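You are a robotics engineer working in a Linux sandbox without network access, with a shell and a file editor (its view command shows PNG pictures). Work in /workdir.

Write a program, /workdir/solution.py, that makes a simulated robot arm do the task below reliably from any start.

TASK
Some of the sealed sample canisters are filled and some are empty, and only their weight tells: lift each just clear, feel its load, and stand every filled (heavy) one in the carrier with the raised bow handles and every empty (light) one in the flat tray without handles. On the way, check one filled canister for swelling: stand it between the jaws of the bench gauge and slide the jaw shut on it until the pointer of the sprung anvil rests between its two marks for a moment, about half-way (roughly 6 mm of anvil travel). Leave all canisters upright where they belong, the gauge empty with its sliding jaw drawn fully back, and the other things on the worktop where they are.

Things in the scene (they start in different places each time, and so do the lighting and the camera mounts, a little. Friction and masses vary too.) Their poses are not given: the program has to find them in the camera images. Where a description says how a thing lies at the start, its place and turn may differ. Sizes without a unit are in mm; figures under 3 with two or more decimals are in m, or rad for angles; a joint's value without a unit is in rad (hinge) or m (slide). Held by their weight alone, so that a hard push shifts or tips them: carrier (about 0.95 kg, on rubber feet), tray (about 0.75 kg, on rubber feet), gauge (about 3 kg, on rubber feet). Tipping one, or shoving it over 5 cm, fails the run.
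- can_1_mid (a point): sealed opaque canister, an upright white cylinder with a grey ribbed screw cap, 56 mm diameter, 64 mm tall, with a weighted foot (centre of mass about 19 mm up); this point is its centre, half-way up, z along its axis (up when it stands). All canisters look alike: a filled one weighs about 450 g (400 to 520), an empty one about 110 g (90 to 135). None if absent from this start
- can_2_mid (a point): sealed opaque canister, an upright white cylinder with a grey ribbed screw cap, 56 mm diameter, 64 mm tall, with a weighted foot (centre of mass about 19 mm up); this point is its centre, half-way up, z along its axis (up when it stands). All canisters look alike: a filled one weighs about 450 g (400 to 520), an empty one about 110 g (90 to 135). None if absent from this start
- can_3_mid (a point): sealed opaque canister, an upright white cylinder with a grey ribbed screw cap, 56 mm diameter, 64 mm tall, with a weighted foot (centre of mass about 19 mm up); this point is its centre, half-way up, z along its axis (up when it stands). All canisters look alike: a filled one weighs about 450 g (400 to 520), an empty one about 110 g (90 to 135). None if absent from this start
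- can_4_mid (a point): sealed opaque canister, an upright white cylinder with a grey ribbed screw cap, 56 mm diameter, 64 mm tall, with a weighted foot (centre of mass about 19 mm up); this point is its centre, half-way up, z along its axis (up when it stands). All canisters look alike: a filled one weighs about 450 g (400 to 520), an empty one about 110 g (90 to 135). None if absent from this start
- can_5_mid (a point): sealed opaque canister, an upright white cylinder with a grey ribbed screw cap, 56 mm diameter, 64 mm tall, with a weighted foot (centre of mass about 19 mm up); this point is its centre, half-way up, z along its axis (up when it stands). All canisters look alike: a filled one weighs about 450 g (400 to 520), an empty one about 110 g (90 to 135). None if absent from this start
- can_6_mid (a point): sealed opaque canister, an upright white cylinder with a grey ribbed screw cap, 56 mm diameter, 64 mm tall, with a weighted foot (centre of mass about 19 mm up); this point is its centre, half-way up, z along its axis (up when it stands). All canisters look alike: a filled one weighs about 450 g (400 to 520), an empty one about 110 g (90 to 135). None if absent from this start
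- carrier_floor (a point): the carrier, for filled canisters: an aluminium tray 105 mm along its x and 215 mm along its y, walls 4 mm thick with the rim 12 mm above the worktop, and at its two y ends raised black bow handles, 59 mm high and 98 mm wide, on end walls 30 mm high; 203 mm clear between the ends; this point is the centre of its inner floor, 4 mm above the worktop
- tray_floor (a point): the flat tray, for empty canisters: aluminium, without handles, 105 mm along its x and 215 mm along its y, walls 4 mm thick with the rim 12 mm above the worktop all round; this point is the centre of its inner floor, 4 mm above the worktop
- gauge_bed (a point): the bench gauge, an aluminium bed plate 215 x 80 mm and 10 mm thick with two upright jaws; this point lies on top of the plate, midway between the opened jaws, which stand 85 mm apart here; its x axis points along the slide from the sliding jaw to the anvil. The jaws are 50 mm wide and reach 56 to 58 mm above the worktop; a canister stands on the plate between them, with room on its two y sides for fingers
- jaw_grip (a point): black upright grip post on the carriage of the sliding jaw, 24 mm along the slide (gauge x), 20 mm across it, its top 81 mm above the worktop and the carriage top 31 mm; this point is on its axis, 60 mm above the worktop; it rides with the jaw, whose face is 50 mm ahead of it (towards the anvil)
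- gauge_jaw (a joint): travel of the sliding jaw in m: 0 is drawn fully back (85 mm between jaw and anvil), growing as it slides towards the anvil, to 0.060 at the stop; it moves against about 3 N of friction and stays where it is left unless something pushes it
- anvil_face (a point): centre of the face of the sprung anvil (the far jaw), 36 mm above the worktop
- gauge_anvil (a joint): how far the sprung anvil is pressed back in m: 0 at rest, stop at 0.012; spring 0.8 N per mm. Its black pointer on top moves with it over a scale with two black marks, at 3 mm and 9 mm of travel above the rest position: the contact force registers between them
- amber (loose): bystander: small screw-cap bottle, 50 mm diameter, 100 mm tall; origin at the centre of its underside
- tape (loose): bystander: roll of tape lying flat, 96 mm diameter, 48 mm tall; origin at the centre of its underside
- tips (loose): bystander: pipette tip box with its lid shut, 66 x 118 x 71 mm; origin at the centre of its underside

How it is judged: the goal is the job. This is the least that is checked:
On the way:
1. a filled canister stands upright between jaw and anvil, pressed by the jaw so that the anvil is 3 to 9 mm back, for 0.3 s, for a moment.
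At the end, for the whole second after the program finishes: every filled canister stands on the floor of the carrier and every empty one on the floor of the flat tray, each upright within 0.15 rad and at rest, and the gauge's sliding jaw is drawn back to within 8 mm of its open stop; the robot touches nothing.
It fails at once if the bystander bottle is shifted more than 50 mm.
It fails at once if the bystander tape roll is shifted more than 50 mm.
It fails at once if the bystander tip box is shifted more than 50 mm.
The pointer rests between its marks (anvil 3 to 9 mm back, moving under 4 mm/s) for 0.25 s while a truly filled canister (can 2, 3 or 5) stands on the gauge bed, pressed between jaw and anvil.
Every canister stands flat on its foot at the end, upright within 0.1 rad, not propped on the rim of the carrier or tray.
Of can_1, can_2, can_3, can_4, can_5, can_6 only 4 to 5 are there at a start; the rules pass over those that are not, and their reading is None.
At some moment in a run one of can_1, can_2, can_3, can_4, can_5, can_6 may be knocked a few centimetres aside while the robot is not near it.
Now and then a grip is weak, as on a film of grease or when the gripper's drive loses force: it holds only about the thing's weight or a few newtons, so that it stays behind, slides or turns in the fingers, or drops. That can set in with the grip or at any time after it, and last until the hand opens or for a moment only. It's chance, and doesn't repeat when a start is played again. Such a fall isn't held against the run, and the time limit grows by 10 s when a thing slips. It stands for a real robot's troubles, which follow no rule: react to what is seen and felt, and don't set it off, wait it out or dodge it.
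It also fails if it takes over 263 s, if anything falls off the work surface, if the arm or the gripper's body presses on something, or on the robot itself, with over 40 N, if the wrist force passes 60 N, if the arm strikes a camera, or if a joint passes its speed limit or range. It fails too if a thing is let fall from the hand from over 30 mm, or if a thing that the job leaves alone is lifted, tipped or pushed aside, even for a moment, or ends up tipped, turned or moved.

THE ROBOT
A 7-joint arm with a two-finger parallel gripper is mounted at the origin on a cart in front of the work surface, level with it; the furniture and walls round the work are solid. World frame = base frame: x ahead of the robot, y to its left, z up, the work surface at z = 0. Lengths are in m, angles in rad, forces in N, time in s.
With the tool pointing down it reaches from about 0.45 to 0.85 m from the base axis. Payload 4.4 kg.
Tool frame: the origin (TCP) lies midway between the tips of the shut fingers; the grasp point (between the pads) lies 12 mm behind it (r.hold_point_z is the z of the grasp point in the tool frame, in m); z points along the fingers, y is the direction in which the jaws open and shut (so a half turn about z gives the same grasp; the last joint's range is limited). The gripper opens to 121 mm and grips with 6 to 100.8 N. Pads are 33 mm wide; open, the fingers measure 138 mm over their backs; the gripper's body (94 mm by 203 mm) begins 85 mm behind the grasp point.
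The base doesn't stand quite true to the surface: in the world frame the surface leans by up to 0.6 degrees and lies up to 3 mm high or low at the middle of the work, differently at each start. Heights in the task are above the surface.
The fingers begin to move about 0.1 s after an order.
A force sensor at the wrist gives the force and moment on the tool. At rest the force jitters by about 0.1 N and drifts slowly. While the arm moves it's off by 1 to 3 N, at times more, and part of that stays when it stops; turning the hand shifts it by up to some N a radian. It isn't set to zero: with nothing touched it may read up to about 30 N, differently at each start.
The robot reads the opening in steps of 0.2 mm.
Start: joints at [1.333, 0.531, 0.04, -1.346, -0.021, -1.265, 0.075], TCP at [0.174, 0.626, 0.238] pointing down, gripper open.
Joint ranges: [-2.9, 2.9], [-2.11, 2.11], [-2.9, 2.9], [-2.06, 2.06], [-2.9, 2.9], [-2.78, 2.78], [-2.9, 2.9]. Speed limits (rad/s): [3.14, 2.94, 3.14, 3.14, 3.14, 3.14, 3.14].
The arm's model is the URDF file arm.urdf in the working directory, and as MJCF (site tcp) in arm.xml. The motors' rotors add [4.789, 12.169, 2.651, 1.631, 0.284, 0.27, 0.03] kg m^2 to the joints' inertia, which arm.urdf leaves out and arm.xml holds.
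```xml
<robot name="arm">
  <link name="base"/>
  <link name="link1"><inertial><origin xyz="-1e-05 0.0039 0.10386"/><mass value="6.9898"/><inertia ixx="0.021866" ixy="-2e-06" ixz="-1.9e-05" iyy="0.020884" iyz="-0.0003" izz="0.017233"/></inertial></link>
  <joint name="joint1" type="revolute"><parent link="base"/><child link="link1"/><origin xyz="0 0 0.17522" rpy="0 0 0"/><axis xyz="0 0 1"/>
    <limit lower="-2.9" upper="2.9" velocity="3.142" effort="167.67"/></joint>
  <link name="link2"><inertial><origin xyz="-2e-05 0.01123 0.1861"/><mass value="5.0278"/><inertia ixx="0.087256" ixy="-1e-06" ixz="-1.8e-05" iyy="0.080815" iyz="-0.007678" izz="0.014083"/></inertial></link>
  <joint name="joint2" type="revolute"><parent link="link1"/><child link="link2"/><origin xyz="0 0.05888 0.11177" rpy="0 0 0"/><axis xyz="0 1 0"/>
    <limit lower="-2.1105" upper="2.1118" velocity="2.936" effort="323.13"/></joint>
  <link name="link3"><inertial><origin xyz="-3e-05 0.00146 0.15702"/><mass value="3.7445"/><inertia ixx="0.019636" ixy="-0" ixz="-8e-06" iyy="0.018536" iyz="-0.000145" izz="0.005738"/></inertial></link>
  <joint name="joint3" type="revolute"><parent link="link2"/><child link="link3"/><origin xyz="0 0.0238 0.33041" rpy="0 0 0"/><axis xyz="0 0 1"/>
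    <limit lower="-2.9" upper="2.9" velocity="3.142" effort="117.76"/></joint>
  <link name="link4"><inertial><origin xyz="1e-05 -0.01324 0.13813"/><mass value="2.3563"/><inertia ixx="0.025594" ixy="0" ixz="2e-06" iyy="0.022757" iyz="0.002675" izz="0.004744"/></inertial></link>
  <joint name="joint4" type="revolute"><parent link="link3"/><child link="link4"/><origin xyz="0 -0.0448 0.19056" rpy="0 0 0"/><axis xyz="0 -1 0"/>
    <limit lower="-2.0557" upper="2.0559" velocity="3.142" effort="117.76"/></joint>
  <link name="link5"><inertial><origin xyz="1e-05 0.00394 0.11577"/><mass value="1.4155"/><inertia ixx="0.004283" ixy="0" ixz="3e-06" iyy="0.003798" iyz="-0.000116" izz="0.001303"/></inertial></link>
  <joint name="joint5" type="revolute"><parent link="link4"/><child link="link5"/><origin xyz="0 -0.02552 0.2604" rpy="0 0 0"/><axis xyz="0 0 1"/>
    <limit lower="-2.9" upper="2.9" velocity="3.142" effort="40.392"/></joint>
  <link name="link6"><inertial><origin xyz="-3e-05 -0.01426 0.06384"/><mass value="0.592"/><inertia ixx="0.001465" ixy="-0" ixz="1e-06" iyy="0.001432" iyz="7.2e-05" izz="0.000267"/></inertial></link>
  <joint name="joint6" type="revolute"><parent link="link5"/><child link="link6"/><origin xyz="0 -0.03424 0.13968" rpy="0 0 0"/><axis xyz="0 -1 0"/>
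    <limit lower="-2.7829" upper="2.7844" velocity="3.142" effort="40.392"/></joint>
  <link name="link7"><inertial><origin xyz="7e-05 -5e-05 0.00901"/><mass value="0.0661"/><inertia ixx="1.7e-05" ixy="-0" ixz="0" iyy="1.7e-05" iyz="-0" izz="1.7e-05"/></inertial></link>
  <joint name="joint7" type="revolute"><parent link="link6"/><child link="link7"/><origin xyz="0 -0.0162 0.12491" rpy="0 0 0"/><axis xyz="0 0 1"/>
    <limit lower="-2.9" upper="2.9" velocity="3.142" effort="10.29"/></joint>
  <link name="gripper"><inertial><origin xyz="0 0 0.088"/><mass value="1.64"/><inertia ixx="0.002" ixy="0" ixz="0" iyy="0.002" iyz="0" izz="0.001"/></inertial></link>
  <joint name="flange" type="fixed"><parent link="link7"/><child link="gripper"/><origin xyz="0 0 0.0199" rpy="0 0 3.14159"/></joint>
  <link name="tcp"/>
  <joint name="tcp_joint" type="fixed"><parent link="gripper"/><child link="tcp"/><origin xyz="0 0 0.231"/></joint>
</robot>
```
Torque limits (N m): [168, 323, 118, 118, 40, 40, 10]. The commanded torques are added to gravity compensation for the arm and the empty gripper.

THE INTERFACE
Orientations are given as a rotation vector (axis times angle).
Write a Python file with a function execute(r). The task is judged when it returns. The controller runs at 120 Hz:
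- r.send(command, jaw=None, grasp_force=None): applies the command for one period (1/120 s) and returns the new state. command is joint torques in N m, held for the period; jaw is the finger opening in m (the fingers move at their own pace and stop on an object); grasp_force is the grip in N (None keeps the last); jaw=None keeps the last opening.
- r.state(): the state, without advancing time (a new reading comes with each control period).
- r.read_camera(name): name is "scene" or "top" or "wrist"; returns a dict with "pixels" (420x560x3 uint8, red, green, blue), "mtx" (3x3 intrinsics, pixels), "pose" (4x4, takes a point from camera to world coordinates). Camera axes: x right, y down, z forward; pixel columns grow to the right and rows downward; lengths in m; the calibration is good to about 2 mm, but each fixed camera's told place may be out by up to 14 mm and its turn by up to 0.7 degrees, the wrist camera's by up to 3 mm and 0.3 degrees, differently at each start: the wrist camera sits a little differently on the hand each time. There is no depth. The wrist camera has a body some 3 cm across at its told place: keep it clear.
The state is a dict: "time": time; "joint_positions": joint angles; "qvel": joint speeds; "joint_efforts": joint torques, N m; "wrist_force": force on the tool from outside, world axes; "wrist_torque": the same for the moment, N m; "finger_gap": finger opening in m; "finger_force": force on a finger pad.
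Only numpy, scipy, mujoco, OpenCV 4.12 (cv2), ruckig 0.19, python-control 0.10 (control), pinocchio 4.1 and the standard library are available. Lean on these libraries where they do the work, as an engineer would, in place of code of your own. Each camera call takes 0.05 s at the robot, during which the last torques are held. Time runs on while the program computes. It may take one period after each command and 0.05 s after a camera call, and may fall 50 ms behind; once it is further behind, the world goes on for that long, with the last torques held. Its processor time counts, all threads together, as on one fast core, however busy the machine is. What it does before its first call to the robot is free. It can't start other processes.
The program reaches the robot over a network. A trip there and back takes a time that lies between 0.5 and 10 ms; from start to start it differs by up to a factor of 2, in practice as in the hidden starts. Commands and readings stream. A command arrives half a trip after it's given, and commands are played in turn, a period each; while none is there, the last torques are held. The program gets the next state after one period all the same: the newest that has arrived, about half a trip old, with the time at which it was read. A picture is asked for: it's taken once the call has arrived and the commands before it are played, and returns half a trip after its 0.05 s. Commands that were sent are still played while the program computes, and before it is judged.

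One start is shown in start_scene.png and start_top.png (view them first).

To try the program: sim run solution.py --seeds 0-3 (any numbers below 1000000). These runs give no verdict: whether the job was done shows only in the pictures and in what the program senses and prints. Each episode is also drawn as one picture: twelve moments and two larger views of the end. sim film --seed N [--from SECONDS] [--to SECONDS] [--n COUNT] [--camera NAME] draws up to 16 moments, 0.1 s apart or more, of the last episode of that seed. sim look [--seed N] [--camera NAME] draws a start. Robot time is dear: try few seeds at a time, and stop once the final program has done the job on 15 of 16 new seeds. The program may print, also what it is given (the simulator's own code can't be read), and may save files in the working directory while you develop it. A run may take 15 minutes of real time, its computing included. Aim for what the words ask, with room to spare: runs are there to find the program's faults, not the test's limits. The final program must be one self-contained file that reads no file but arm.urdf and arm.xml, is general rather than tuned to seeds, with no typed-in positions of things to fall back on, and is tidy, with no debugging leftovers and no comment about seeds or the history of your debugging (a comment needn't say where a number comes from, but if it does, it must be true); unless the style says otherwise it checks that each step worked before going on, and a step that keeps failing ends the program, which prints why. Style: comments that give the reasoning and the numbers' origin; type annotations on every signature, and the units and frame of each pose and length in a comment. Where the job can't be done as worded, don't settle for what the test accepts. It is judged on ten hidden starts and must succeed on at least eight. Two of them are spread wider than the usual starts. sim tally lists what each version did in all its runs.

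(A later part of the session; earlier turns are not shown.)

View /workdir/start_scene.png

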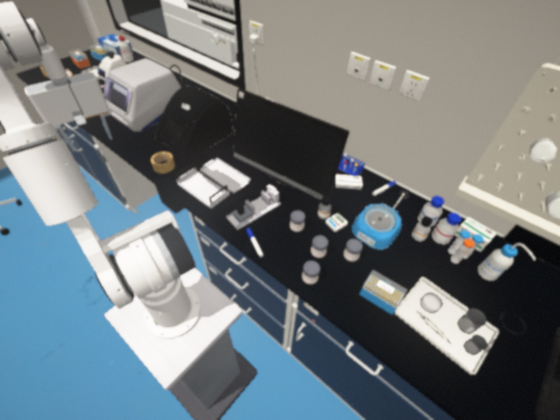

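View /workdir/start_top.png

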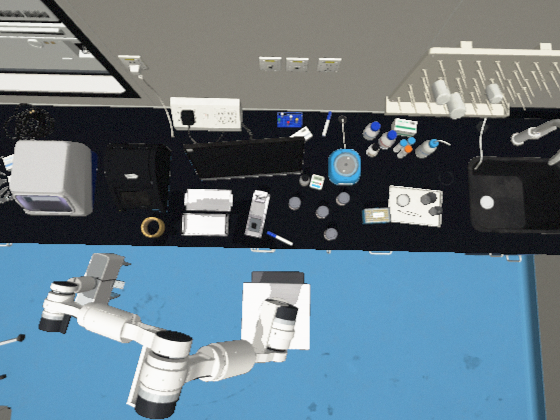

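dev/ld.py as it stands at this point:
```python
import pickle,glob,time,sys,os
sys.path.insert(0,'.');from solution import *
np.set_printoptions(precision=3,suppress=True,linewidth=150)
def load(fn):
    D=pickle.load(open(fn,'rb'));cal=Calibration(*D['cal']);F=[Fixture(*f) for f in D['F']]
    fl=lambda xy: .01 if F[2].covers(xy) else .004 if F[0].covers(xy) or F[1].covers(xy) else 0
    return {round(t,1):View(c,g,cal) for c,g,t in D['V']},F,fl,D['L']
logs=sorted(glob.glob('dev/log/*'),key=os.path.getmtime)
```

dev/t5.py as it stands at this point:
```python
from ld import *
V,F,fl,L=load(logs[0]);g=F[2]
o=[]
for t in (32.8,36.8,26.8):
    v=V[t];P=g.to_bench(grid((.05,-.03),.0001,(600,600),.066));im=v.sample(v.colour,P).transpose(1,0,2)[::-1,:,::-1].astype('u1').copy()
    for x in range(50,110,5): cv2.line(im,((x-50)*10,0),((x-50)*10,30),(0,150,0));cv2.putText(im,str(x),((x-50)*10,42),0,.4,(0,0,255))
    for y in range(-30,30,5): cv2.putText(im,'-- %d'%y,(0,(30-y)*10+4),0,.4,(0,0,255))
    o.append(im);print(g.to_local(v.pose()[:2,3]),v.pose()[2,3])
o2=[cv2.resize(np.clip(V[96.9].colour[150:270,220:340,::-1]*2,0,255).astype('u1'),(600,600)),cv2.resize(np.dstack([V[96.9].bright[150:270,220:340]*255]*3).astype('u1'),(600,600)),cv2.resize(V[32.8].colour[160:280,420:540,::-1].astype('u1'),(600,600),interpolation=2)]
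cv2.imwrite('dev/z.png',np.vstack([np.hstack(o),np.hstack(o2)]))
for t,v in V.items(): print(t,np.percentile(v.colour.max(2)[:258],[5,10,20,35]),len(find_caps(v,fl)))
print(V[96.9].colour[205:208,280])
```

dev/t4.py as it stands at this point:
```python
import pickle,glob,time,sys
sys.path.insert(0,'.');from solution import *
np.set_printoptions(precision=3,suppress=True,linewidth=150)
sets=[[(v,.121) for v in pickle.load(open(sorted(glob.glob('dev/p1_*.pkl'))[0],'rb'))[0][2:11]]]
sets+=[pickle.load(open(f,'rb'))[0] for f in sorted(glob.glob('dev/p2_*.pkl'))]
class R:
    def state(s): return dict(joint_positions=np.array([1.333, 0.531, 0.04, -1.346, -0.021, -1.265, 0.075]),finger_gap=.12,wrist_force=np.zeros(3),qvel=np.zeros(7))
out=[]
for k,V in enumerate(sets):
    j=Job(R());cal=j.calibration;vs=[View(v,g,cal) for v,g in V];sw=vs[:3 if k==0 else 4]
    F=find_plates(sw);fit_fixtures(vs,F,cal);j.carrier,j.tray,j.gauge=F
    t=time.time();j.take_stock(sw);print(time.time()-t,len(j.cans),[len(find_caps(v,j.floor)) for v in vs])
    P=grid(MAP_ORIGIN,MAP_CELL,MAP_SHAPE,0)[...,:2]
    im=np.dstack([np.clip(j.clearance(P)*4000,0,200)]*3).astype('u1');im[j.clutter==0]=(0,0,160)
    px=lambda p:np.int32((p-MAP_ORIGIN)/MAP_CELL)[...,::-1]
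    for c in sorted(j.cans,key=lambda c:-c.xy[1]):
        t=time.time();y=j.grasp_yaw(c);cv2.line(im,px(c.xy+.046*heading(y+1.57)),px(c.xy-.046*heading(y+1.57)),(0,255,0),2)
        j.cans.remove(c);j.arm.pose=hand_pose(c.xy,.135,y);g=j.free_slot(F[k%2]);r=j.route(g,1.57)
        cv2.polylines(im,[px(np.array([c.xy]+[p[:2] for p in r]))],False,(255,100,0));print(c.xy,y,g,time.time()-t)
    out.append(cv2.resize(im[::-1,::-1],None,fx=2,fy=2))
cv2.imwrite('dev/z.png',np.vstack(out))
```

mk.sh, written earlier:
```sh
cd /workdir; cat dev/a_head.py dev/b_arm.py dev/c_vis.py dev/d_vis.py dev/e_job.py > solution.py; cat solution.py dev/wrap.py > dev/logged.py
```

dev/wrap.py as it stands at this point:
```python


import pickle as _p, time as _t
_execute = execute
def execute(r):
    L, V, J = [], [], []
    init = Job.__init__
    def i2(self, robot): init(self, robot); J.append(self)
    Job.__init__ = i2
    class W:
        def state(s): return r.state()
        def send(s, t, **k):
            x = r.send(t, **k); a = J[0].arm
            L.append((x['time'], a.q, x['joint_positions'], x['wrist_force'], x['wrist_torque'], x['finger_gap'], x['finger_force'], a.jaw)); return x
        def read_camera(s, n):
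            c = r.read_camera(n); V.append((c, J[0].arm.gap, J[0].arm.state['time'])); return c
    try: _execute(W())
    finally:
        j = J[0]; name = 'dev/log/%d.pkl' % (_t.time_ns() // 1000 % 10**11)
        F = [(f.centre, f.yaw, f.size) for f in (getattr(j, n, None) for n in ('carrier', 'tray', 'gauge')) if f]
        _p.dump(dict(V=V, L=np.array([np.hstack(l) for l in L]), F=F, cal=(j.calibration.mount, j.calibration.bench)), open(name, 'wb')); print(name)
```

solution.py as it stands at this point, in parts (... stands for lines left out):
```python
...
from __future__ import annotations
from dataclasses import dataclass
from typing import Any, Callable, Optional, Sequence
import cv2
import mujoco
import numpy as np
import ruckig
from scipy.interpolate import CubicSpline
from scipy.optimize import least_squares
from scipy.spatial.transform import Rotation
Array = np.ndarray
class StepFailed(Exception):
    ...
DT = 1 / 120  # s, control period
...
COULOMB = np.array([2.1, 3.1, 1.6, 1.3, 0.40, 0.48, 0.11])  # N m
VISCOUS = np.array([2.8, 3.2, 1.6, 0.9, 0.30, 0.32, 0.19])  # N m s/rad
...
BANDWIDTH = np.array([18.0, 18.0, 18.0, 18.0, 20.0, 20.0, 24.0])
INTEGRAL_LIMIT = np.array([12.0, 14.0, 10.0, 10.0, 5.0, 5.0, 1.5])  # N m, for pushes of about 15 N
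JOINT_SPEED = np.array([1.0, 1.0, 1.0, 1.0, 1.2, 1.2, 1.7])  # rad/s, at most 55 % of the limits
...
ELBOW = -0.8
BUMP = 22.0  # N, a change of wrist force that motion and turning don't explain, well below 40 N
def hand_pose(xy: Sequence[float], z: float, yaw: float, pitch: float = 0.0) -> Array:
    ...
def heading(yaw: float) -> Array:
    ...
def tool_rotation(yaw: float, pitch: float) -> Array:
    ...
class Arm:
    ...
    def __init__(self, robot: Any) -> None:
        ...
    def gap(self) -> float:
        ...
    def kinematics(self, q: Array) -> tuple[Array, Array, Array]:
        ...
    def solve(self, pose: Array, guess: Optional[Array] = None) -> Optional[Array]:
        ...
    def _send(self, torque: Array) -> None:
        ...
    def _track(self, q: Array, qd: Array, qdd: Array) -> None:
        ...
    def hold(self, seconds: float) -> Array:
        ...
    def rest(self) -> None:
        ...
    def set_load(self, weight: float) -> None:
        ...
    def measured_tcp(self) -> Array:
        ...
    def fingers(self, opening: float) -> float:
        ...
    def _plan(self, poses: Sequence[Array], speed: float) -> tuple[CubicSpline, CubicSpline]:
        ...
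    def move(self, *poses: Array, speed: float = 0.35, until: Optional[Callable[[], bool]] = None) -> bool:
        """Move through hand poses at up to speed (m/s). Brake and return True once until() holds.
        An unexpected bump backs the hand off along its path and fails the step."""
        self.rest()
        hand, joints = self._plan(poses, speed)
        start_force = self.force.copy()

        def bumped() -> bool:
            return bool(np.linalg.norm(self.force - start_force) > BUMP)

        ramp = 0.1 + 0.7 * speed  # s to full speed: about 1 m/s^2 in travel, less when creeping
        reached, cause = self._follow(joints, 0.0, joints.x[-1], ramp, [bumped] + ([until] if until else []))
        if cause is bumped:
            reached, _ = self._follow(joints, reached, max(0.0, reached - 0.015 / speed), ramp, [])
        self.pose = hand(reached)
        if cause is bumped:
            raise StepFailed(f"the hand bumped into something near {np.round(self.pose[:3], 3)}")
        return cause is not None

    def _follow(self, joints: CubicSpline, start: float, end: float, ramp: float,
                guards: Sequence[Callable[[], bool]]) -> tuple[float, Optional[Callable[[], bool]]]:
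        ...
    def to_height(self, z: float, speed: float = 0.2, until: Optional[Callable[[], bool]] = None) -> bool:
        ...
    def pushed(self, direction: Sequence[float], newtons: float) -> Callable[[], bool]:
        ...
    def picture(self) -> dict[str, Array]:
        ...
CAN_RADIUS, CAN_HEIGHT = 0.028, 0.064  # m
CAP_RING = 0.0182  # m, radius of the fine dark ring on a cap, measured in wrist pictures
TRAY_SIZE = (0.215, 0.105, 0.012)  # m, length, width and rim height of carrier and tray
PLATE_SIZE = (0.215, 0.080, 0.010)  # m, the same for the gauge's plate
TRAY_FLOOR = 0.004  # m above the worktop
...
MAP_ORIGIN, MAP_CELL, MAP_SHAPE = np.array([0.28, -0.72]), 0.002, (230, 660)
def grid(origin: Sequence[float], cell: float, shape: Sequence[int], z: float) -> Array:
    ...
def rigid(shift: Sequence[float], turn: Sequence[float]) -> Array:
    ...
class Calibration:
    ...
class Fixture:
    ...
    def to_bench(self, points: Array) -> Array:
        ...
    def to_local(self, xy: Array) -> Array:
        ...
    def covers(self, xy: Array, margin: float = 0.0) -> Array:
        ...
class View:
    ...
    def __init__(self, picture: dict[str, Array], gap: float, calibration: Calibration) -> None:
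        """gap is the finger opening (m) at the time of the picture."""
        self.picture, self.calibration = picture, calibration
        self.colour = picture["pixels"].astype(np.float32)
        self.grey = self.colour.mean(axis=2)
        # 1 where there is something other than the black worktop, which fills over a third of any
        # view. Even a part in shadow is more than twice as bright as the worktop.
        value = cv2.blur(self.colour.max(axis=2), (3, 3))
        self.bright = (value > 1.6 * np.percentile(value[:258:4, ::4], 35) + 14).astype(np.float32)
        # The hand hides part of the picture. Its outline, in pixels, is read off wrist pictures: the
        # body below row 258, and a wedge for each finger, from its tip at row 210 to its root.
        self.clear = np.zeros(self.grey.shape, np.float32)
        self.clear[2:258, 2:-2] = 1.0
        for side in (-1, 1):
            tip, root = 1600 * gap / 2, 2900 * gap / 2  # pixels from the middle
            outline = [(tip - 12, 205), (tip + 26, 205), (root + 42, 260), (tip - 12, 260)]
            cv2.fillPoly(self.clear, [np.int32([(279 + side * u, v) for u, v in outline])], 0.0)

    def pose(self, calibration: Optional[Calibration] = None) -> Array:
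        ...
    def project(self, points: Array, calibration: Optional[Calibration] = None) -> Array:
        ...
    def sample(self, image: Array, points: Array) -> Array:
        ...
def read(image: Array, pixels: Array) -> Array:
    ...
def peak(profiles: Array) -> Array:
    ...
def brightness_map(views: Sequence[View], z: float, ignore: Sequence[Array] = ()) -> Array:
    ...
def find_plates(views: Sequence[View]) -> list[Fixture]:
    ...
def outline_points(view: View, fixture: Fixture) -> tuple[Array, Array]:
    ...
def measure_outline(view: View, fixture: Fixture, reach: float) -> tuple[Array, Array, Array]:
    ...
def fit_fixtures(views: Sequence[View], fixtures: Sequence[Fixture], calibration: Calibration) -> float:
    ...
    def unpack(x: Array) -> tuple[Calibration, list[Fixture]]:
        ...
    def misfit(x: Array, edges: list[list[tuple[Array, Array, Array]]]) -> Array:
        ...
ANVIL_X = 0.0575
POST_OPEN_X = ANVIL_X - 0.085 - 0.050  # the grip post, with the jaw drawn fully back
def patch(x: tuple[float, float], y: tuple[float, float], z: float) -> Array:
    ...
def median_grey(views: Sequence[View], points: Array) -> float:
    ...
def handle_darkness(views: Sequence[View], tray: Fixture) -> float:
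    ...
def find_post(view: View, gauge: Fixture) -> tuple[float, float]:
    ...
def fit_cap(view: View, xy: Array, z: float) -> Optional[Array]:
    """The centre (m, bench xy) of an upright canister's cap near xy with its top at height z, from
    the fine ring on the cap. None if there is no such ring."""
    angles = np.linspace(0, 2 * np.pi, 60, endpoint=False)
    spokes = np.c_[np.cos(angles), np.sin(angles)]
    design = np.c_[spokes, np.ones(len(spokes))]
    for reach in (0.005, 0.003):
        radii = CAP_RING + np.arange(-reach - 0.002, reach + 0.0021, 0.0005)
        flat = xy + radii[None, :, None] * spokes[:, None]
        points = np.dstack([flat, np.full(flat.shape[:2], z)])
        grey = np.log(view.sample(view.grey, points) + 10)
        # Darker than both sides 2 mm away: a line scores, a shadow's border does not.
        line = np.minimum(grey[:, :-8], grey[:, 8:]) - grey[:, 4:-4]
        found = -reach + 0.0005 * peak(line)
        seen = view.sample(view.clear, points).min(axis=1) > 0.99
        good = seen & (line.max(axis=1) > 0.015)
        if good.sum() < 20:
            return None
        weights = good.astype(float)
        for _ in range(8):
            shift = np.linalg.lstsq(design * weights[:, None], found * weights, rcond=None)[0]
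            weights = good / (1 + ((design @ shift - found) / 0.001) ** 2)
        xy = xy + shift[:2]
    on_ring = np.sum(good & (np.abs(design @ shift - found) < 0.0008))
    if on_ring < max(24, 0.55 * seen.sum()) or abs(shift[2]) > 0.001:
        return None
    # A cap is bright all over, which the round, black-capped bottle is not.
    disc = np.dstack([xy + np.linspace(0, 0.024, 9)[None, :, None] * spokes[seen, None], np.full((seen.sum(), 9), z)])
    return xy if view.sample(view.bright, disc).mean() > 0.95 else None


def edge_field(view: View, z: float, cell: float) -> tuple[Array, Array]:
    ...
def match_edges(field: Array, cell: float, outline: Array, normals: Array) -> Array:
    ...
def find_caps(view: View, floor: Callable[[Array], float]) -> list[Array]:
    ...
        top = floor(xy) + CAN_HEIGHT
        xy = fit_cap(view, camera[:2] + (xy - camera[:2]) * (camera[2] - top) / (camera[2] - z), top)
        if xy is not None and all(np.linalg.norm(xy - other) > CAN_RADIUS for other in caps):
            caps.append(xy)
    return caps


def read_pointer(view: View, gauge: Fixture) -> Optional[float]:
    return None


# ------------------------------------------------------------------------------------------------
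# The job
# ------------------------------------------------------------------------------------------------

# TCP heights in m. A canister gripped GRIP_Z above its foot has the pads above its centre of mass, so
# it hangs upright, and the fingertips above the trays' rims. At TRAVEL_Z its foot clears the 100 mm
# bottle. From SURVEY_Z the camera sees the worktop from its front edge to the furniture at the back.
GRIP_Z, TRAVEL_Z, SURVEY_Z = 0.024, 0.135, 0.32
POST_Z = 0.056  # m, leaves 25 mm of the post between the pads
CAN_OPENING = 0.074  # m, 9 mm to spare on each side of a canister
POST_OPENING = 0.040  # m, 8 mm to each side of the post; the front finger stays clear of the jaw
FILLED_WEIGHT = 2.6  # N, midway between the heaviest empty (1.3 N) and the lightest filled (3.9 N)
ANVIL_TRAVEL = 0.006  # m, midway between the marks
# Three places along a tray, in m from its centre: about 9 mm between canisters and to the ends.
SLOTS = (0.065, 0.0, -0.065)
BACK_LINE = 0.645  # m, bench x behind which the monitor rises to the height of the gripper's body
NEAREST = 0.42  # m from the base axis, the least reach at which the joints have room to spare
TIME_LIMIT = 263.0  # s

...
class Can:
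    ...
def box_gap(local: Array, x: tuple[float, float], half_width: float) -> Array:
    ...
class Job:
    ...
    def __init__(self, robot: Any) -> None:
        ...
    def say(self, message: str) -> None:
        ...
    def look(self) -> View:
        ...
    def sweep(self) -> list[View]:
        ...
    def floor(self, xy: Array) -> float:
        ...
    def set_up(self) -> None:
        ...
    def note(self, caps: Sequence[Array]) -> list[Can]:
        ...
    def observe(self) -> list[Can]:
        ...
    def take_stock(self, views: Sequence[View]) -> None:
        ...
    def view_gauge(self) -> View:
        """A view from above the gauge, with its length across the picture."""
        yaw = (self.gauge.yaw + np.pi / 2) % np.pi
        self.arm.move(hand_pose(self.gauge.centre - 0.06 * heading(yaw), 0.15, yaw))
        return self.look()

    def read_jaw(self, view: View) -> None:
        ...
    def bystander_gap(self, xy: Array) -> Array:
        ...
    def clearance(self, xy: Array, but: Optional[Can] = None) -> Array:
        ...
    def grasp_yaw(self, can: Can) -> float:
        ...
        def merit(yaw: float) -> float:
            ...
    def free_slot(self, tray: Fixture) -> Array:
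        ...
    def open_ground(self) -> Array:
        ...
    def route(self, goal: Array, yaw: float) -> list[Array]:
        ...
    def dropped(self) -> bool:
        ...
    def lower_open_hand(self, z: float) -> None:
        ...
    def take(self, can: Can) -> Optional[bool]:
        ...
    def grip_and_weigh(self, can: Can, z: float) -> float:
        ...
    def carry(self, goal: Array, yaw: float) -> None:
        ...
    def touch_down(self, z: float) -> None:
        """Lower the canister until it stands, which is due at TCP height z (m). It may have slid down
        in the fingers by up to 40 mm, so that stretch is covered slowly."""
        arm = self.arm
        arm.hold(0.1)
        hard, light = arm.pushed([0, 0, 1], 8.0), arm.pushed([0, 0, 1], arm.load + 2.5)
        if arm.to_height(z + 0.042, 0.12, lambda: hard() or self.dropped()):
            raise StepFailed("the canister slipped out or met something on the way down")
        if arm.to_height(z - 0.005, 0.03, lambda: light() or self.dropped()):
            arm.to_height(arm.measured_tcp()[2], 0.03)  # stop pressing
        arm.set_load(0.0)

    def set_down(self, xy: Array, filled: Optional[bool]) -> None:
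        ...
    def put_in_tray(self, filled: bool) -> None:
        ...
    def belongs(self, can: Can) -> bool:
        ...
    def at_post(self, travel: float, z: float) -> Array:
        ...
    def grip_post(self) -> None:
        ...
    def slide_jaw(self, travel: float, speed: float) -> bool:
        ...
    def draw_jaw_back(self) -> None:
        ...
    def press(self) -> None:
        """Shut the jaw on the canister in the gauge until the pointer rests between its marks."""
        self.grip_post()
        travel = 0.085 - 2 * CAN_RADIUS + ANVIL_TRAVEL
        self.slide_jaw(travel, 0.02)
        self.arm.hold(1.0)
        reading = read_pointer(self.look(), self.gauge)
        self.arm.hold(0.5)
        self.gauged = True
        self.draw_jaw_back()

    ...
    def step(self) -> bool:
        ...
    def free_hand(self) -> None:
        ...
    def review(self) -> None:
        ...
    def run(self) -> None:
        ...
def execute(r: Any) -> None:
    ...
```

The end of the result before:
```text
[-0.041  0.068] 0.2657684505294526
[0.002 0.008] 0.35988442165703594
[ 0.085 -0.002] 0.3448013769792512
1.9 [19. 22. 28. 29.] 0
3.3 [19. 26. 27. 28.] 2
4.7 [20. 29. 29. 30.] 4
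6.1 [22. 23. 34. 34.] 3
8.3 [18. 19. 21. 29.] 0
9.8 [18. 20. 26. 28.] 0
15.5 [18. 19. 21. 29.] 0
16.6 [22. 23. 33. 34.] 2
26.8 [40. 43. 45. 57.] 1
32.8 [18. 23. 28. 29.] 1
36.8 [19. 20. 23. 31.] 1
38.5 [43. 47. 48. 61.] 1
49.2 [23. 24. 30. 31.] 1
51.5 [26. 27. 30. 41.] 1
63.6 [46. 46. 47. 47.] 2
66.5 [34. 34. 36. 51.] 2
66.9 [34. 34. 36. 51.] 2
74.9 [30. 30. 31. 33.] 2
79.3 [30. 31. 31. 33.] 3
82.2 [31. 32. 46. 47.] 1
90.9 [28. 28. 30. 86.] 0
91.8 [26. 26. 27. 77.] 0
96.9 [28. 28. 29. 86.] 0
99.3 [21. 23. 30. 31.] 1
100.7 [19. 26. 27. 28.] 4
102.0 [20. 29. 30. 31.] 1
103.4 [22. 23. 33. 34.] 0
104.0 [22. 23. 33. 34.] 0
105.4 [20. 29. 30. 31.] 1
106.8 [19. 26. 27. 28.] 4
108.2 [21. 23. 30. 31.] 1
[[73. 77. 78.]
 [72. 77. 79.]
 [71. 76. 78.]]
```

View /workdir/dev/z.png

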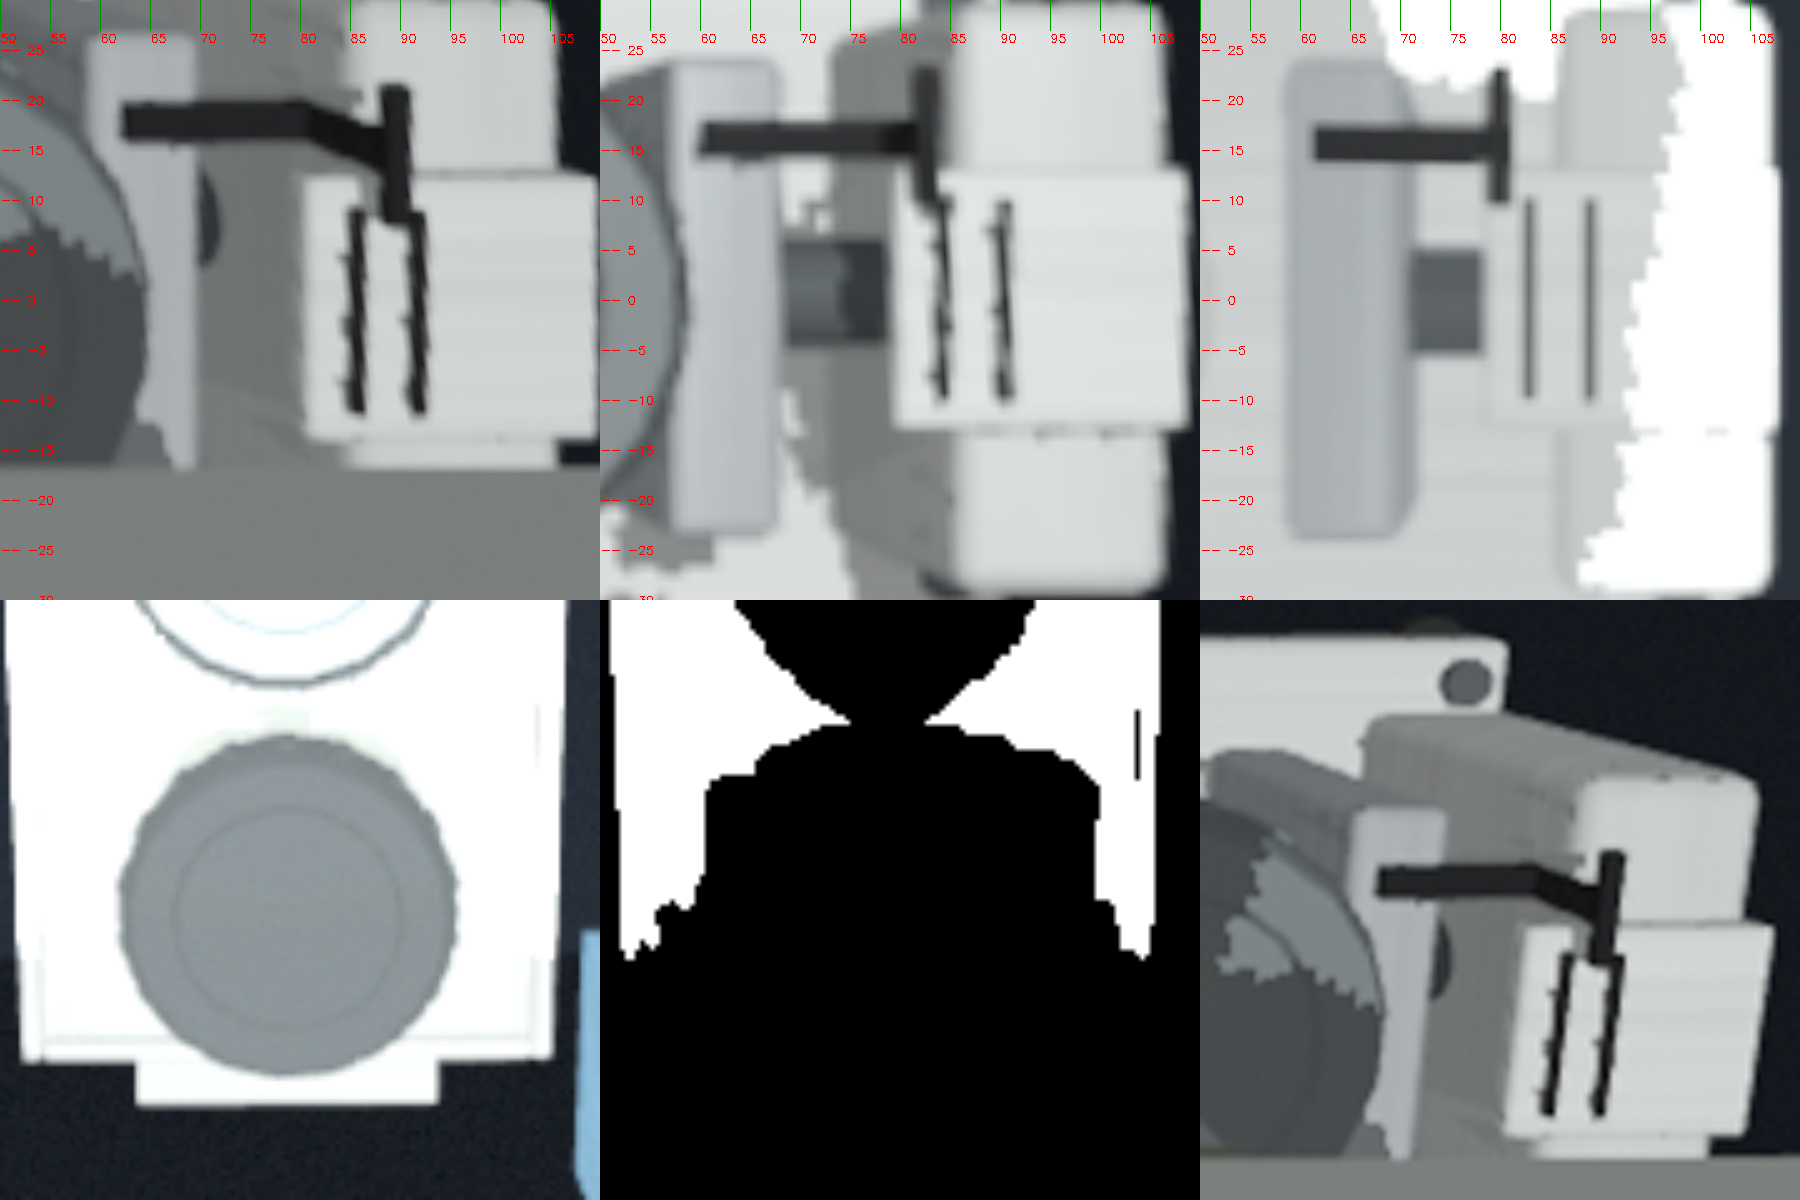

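```bash
cd /workdir; cat > dev/ed.py <<'E'
def sub(f,a,b):
    p='dev/%s.py'%f;s=open(p).read();assert s.count(a)==1,(f,a,s.count(a));open(p,'w').write(s.replace(a,b))
E
cat > dev/e1.py <<'E'
from ed import sub
sub('c_vis','''        # 1 where there is something other than the black worktop, which fills over a third of any
        # view. Even a part in shadow is more than twice as bright as the worktop.
        value = cv2.blur(self.colour.max(axis=2), (3, 3))
        self.bright = (value > 1.6 * np.percentile(value[:258:4, ::4], 35) + 14).astype(np.float32)
''','''        # The exposure varies, so levels are judged against the black worktop, which fills at least a
        # tenth of any view and over a third of a sweep's. A cap in shadow is about twice as bright.
        value = cv2.blur(self.colour.max(axis=2), (3, 3))
        self.black = float(np.percentile(self.grey[:258:4, ::4], 10))
        self.bright = (value > 1.5 * np.percentile(value[:258:4, ::4], 35) + 11).astype(np.float32)
''')
sub('d_vis','''    # A cap is bright all over, which the round, black-capped bottle is not.
    disc = np.dstack([xy + np.linspace(0, 0.024, 9)[None, :, None] * spokes[seen, None], np.full((seen.sum(), 9), z)])
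    return xy if view.sample(view.bright, disc).mean() > 0.95 else None
''','''    # A cap is an even grey, halved at most by a shadow, which the round, black-capped bottle is not.
    flat = xy + np.linspace(0, 0.024, 9)[None, :, None] * spokes[seen, None]
    dark, light = np.percentile(view.sample(view.grey, np.insert(flat, 2, z, axis=2)), [5, 95])
    return xy if dark > max(0.38 * light, 1.5 * view.black) else None
''')
sub('d_vis',"points = np.dstack([flat, np.full(flat.shape[:2], z)])","points = np.insert(flat, 2, z, axis=2)")
sub('d_vis','''def read_pointer(view: View, gauge: Fixture) -> Optional[float]:
    return None
''','''def read_pointer(view: View, gauge: Fixture) -> Optional[float]:
    """The anvil's travel (m), from where the pointer stands relative to the marks at 3 and 9 mm.
    None if they cannot be made out. Their places on the gauge are measured in wrist pictures."""
    def darkness(y: tuple[float, float], z: float) -> Array:
        """A profile along the gauge's x from 76 to 96 mm, every 0.25 mm, of a strip at height z (m)."""
        strip = gauge.to_bench(grid((0.076, y[0]), 0.00025, (81, round((y[1] - y[0]) / 0.00025)), z))
        grey = cv2.GaussianBlur(view.sample(view.grey, strip), (0, 0), 2.0).mean(axis=1)
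        return (1 - grey / np.percentile(grey, 80)) * view.sample(view.clear, strip).min()

    scale = darkness((0.0, 0.006), 0.070)
    marks = np.minimum(scale[16:45], scale[40:69])  # a pair 6 mm apart, the first at 80 to 87 mm
    # Both arms of the pointer's crossbar, to either side of its stem.
    pointer = np.minimum(darkness((0.0105, 0.0125), 0.072), darkness((0.0205, 0.022), 0.072))
    if marks.max() < 0.12 or pointer.max() < 0.4:
        return None
    bar = np.flatnonzero(pointer > 0.8 * pointer.max()).mean()
    return float(0.003 + 0.00025 * (bar - 16 - peak(marks[None])[0]))
''')
sub('b_arm','''[bumped] + ([until] if until else []))''','''([until] if until else []) + [bumped])''')
sub('e_job','''        self.slide_jaw(travel, 0.02)
        self.arm.hold(1.0)
        reading = read_pointer(self.look(), self.gauge)
        self.arm.hold(0.5)
        self.gauged = True
        self.draw_jaw_back()
''','''        for _ in range(4):
            self.slide_jaw(travel, 0.02)
            self.arm.hold(0.8)
            reading = read_pointer(self.look(), self.gauge)
            if reading is None:
                self.say("the pointer cannot be read")
                break
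            self.say(f"the pointer shows {1000 * reading:.1f} mm")
            if abs(reading - ANVIL_TRAVEL) < 0.0012:
                self.arm.hold(0.6)
                self.gauged = True
                break
            travel = self.travel + ANVIL_TRAVEL - reading
        self.draw_jaw_back()
        if not self.gauged:
            raise StepFailed("the pointer was not seen between its marks")
''')
sub('e_job','''self.arm.move(hand_pose(self.gauge.centre - 0.06 * heading(yaw), 0.15, yaw))''','''above = self.gauge.centre - 0.04 * heading(yaw - np.pi / 2)  # so that the post shows against the plate
        self.arm.move(hand_pose(above - 0.06 * heading(yaw), 0.15, yaw))''')
sub('e_job','''        in the fingers by up to 40 mm, so that stretch is covered slowly."""''','''        in the fingers by up to 40 mm, so that stretch is covered slowly, and the last 4 mm at a creep."""''')
sub('e_job','''        if arm.to_height(z - 0.005, 0.03, lambda: light() or self.dropped()):
            arm.to_height(arm.measured_tcp()[2], 0.03)  # stop pressing
''','''        for low, speed in ((z + 0.004, 0.03), (z - 0.006, 0.01)):
            if arm.to_height(low, speed, lambda: light() or self.dropped()):
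                arm.to_height(arm.measured_tcp()[2], 0.03)  # stop pressing
                break
''')
sub('wrap',"a.jaw)); return","a.jaw, a.pose[2])); return")
E
python dev/e1.py; sh dev/mk.sh; cat > dev/t5.py <<'E'
from ld import *
V,F,fl,L=load(logs[0]);g=F[2]
print([read_pointer(V[t],g) for t in (32.8,36.8,26.8,38.5,8.3)],[len(find_caps(v,fl)) for v in V.values()])
import matplotlib; matplotlib.use('Agg'); import matplotlib.pyplot as plt
f,ax=plt.subplots(5,1,figsize=(16,10))
for a,(t0,t1) in zip(ax,[(22.5,25.5),(45,48),(59.5,62.5),(75,78),(53,57)]):
    m=(L[:,0]>t0)&(L[:,0]<t1);a.plot(L[m,0],L[m,17]-L[m,17][0]);a.set_ylim(-5,8);a.grid()
plt.savefig('dev/l.png')
E
python dev/t5.py; python dev/t4.py | grep -v '^\['
```

View /workdir/dev/l.png

```text
[0.005388093180954456, 0.0007525409758090975, 8.321088552474968e-05, 0.0007362315589562059, 7.287738472223264e-05] [0, 2, 4, 3, 0, 0, 0, 2, 1, 1, 1, 1, 1, 1, 2, 2, 2, 2, 3, 1, 3, 1, 4, 1, 4, 1, 0, 0, 1, 4, 1]
0.29372525215148926 4 [0, 2, 4, 3, 2, 0, 0, 0, 0]
0.39085912704467773 4 [0, 3, 4, 3, 3, 3, 0, 0]
0.3710160255432129 5 [1, 4, 4, 4, 4, 1, 0, 0]
0.3996243476867676 5 [0, 4, 5, 5, 4, 1, 0, 0]
```

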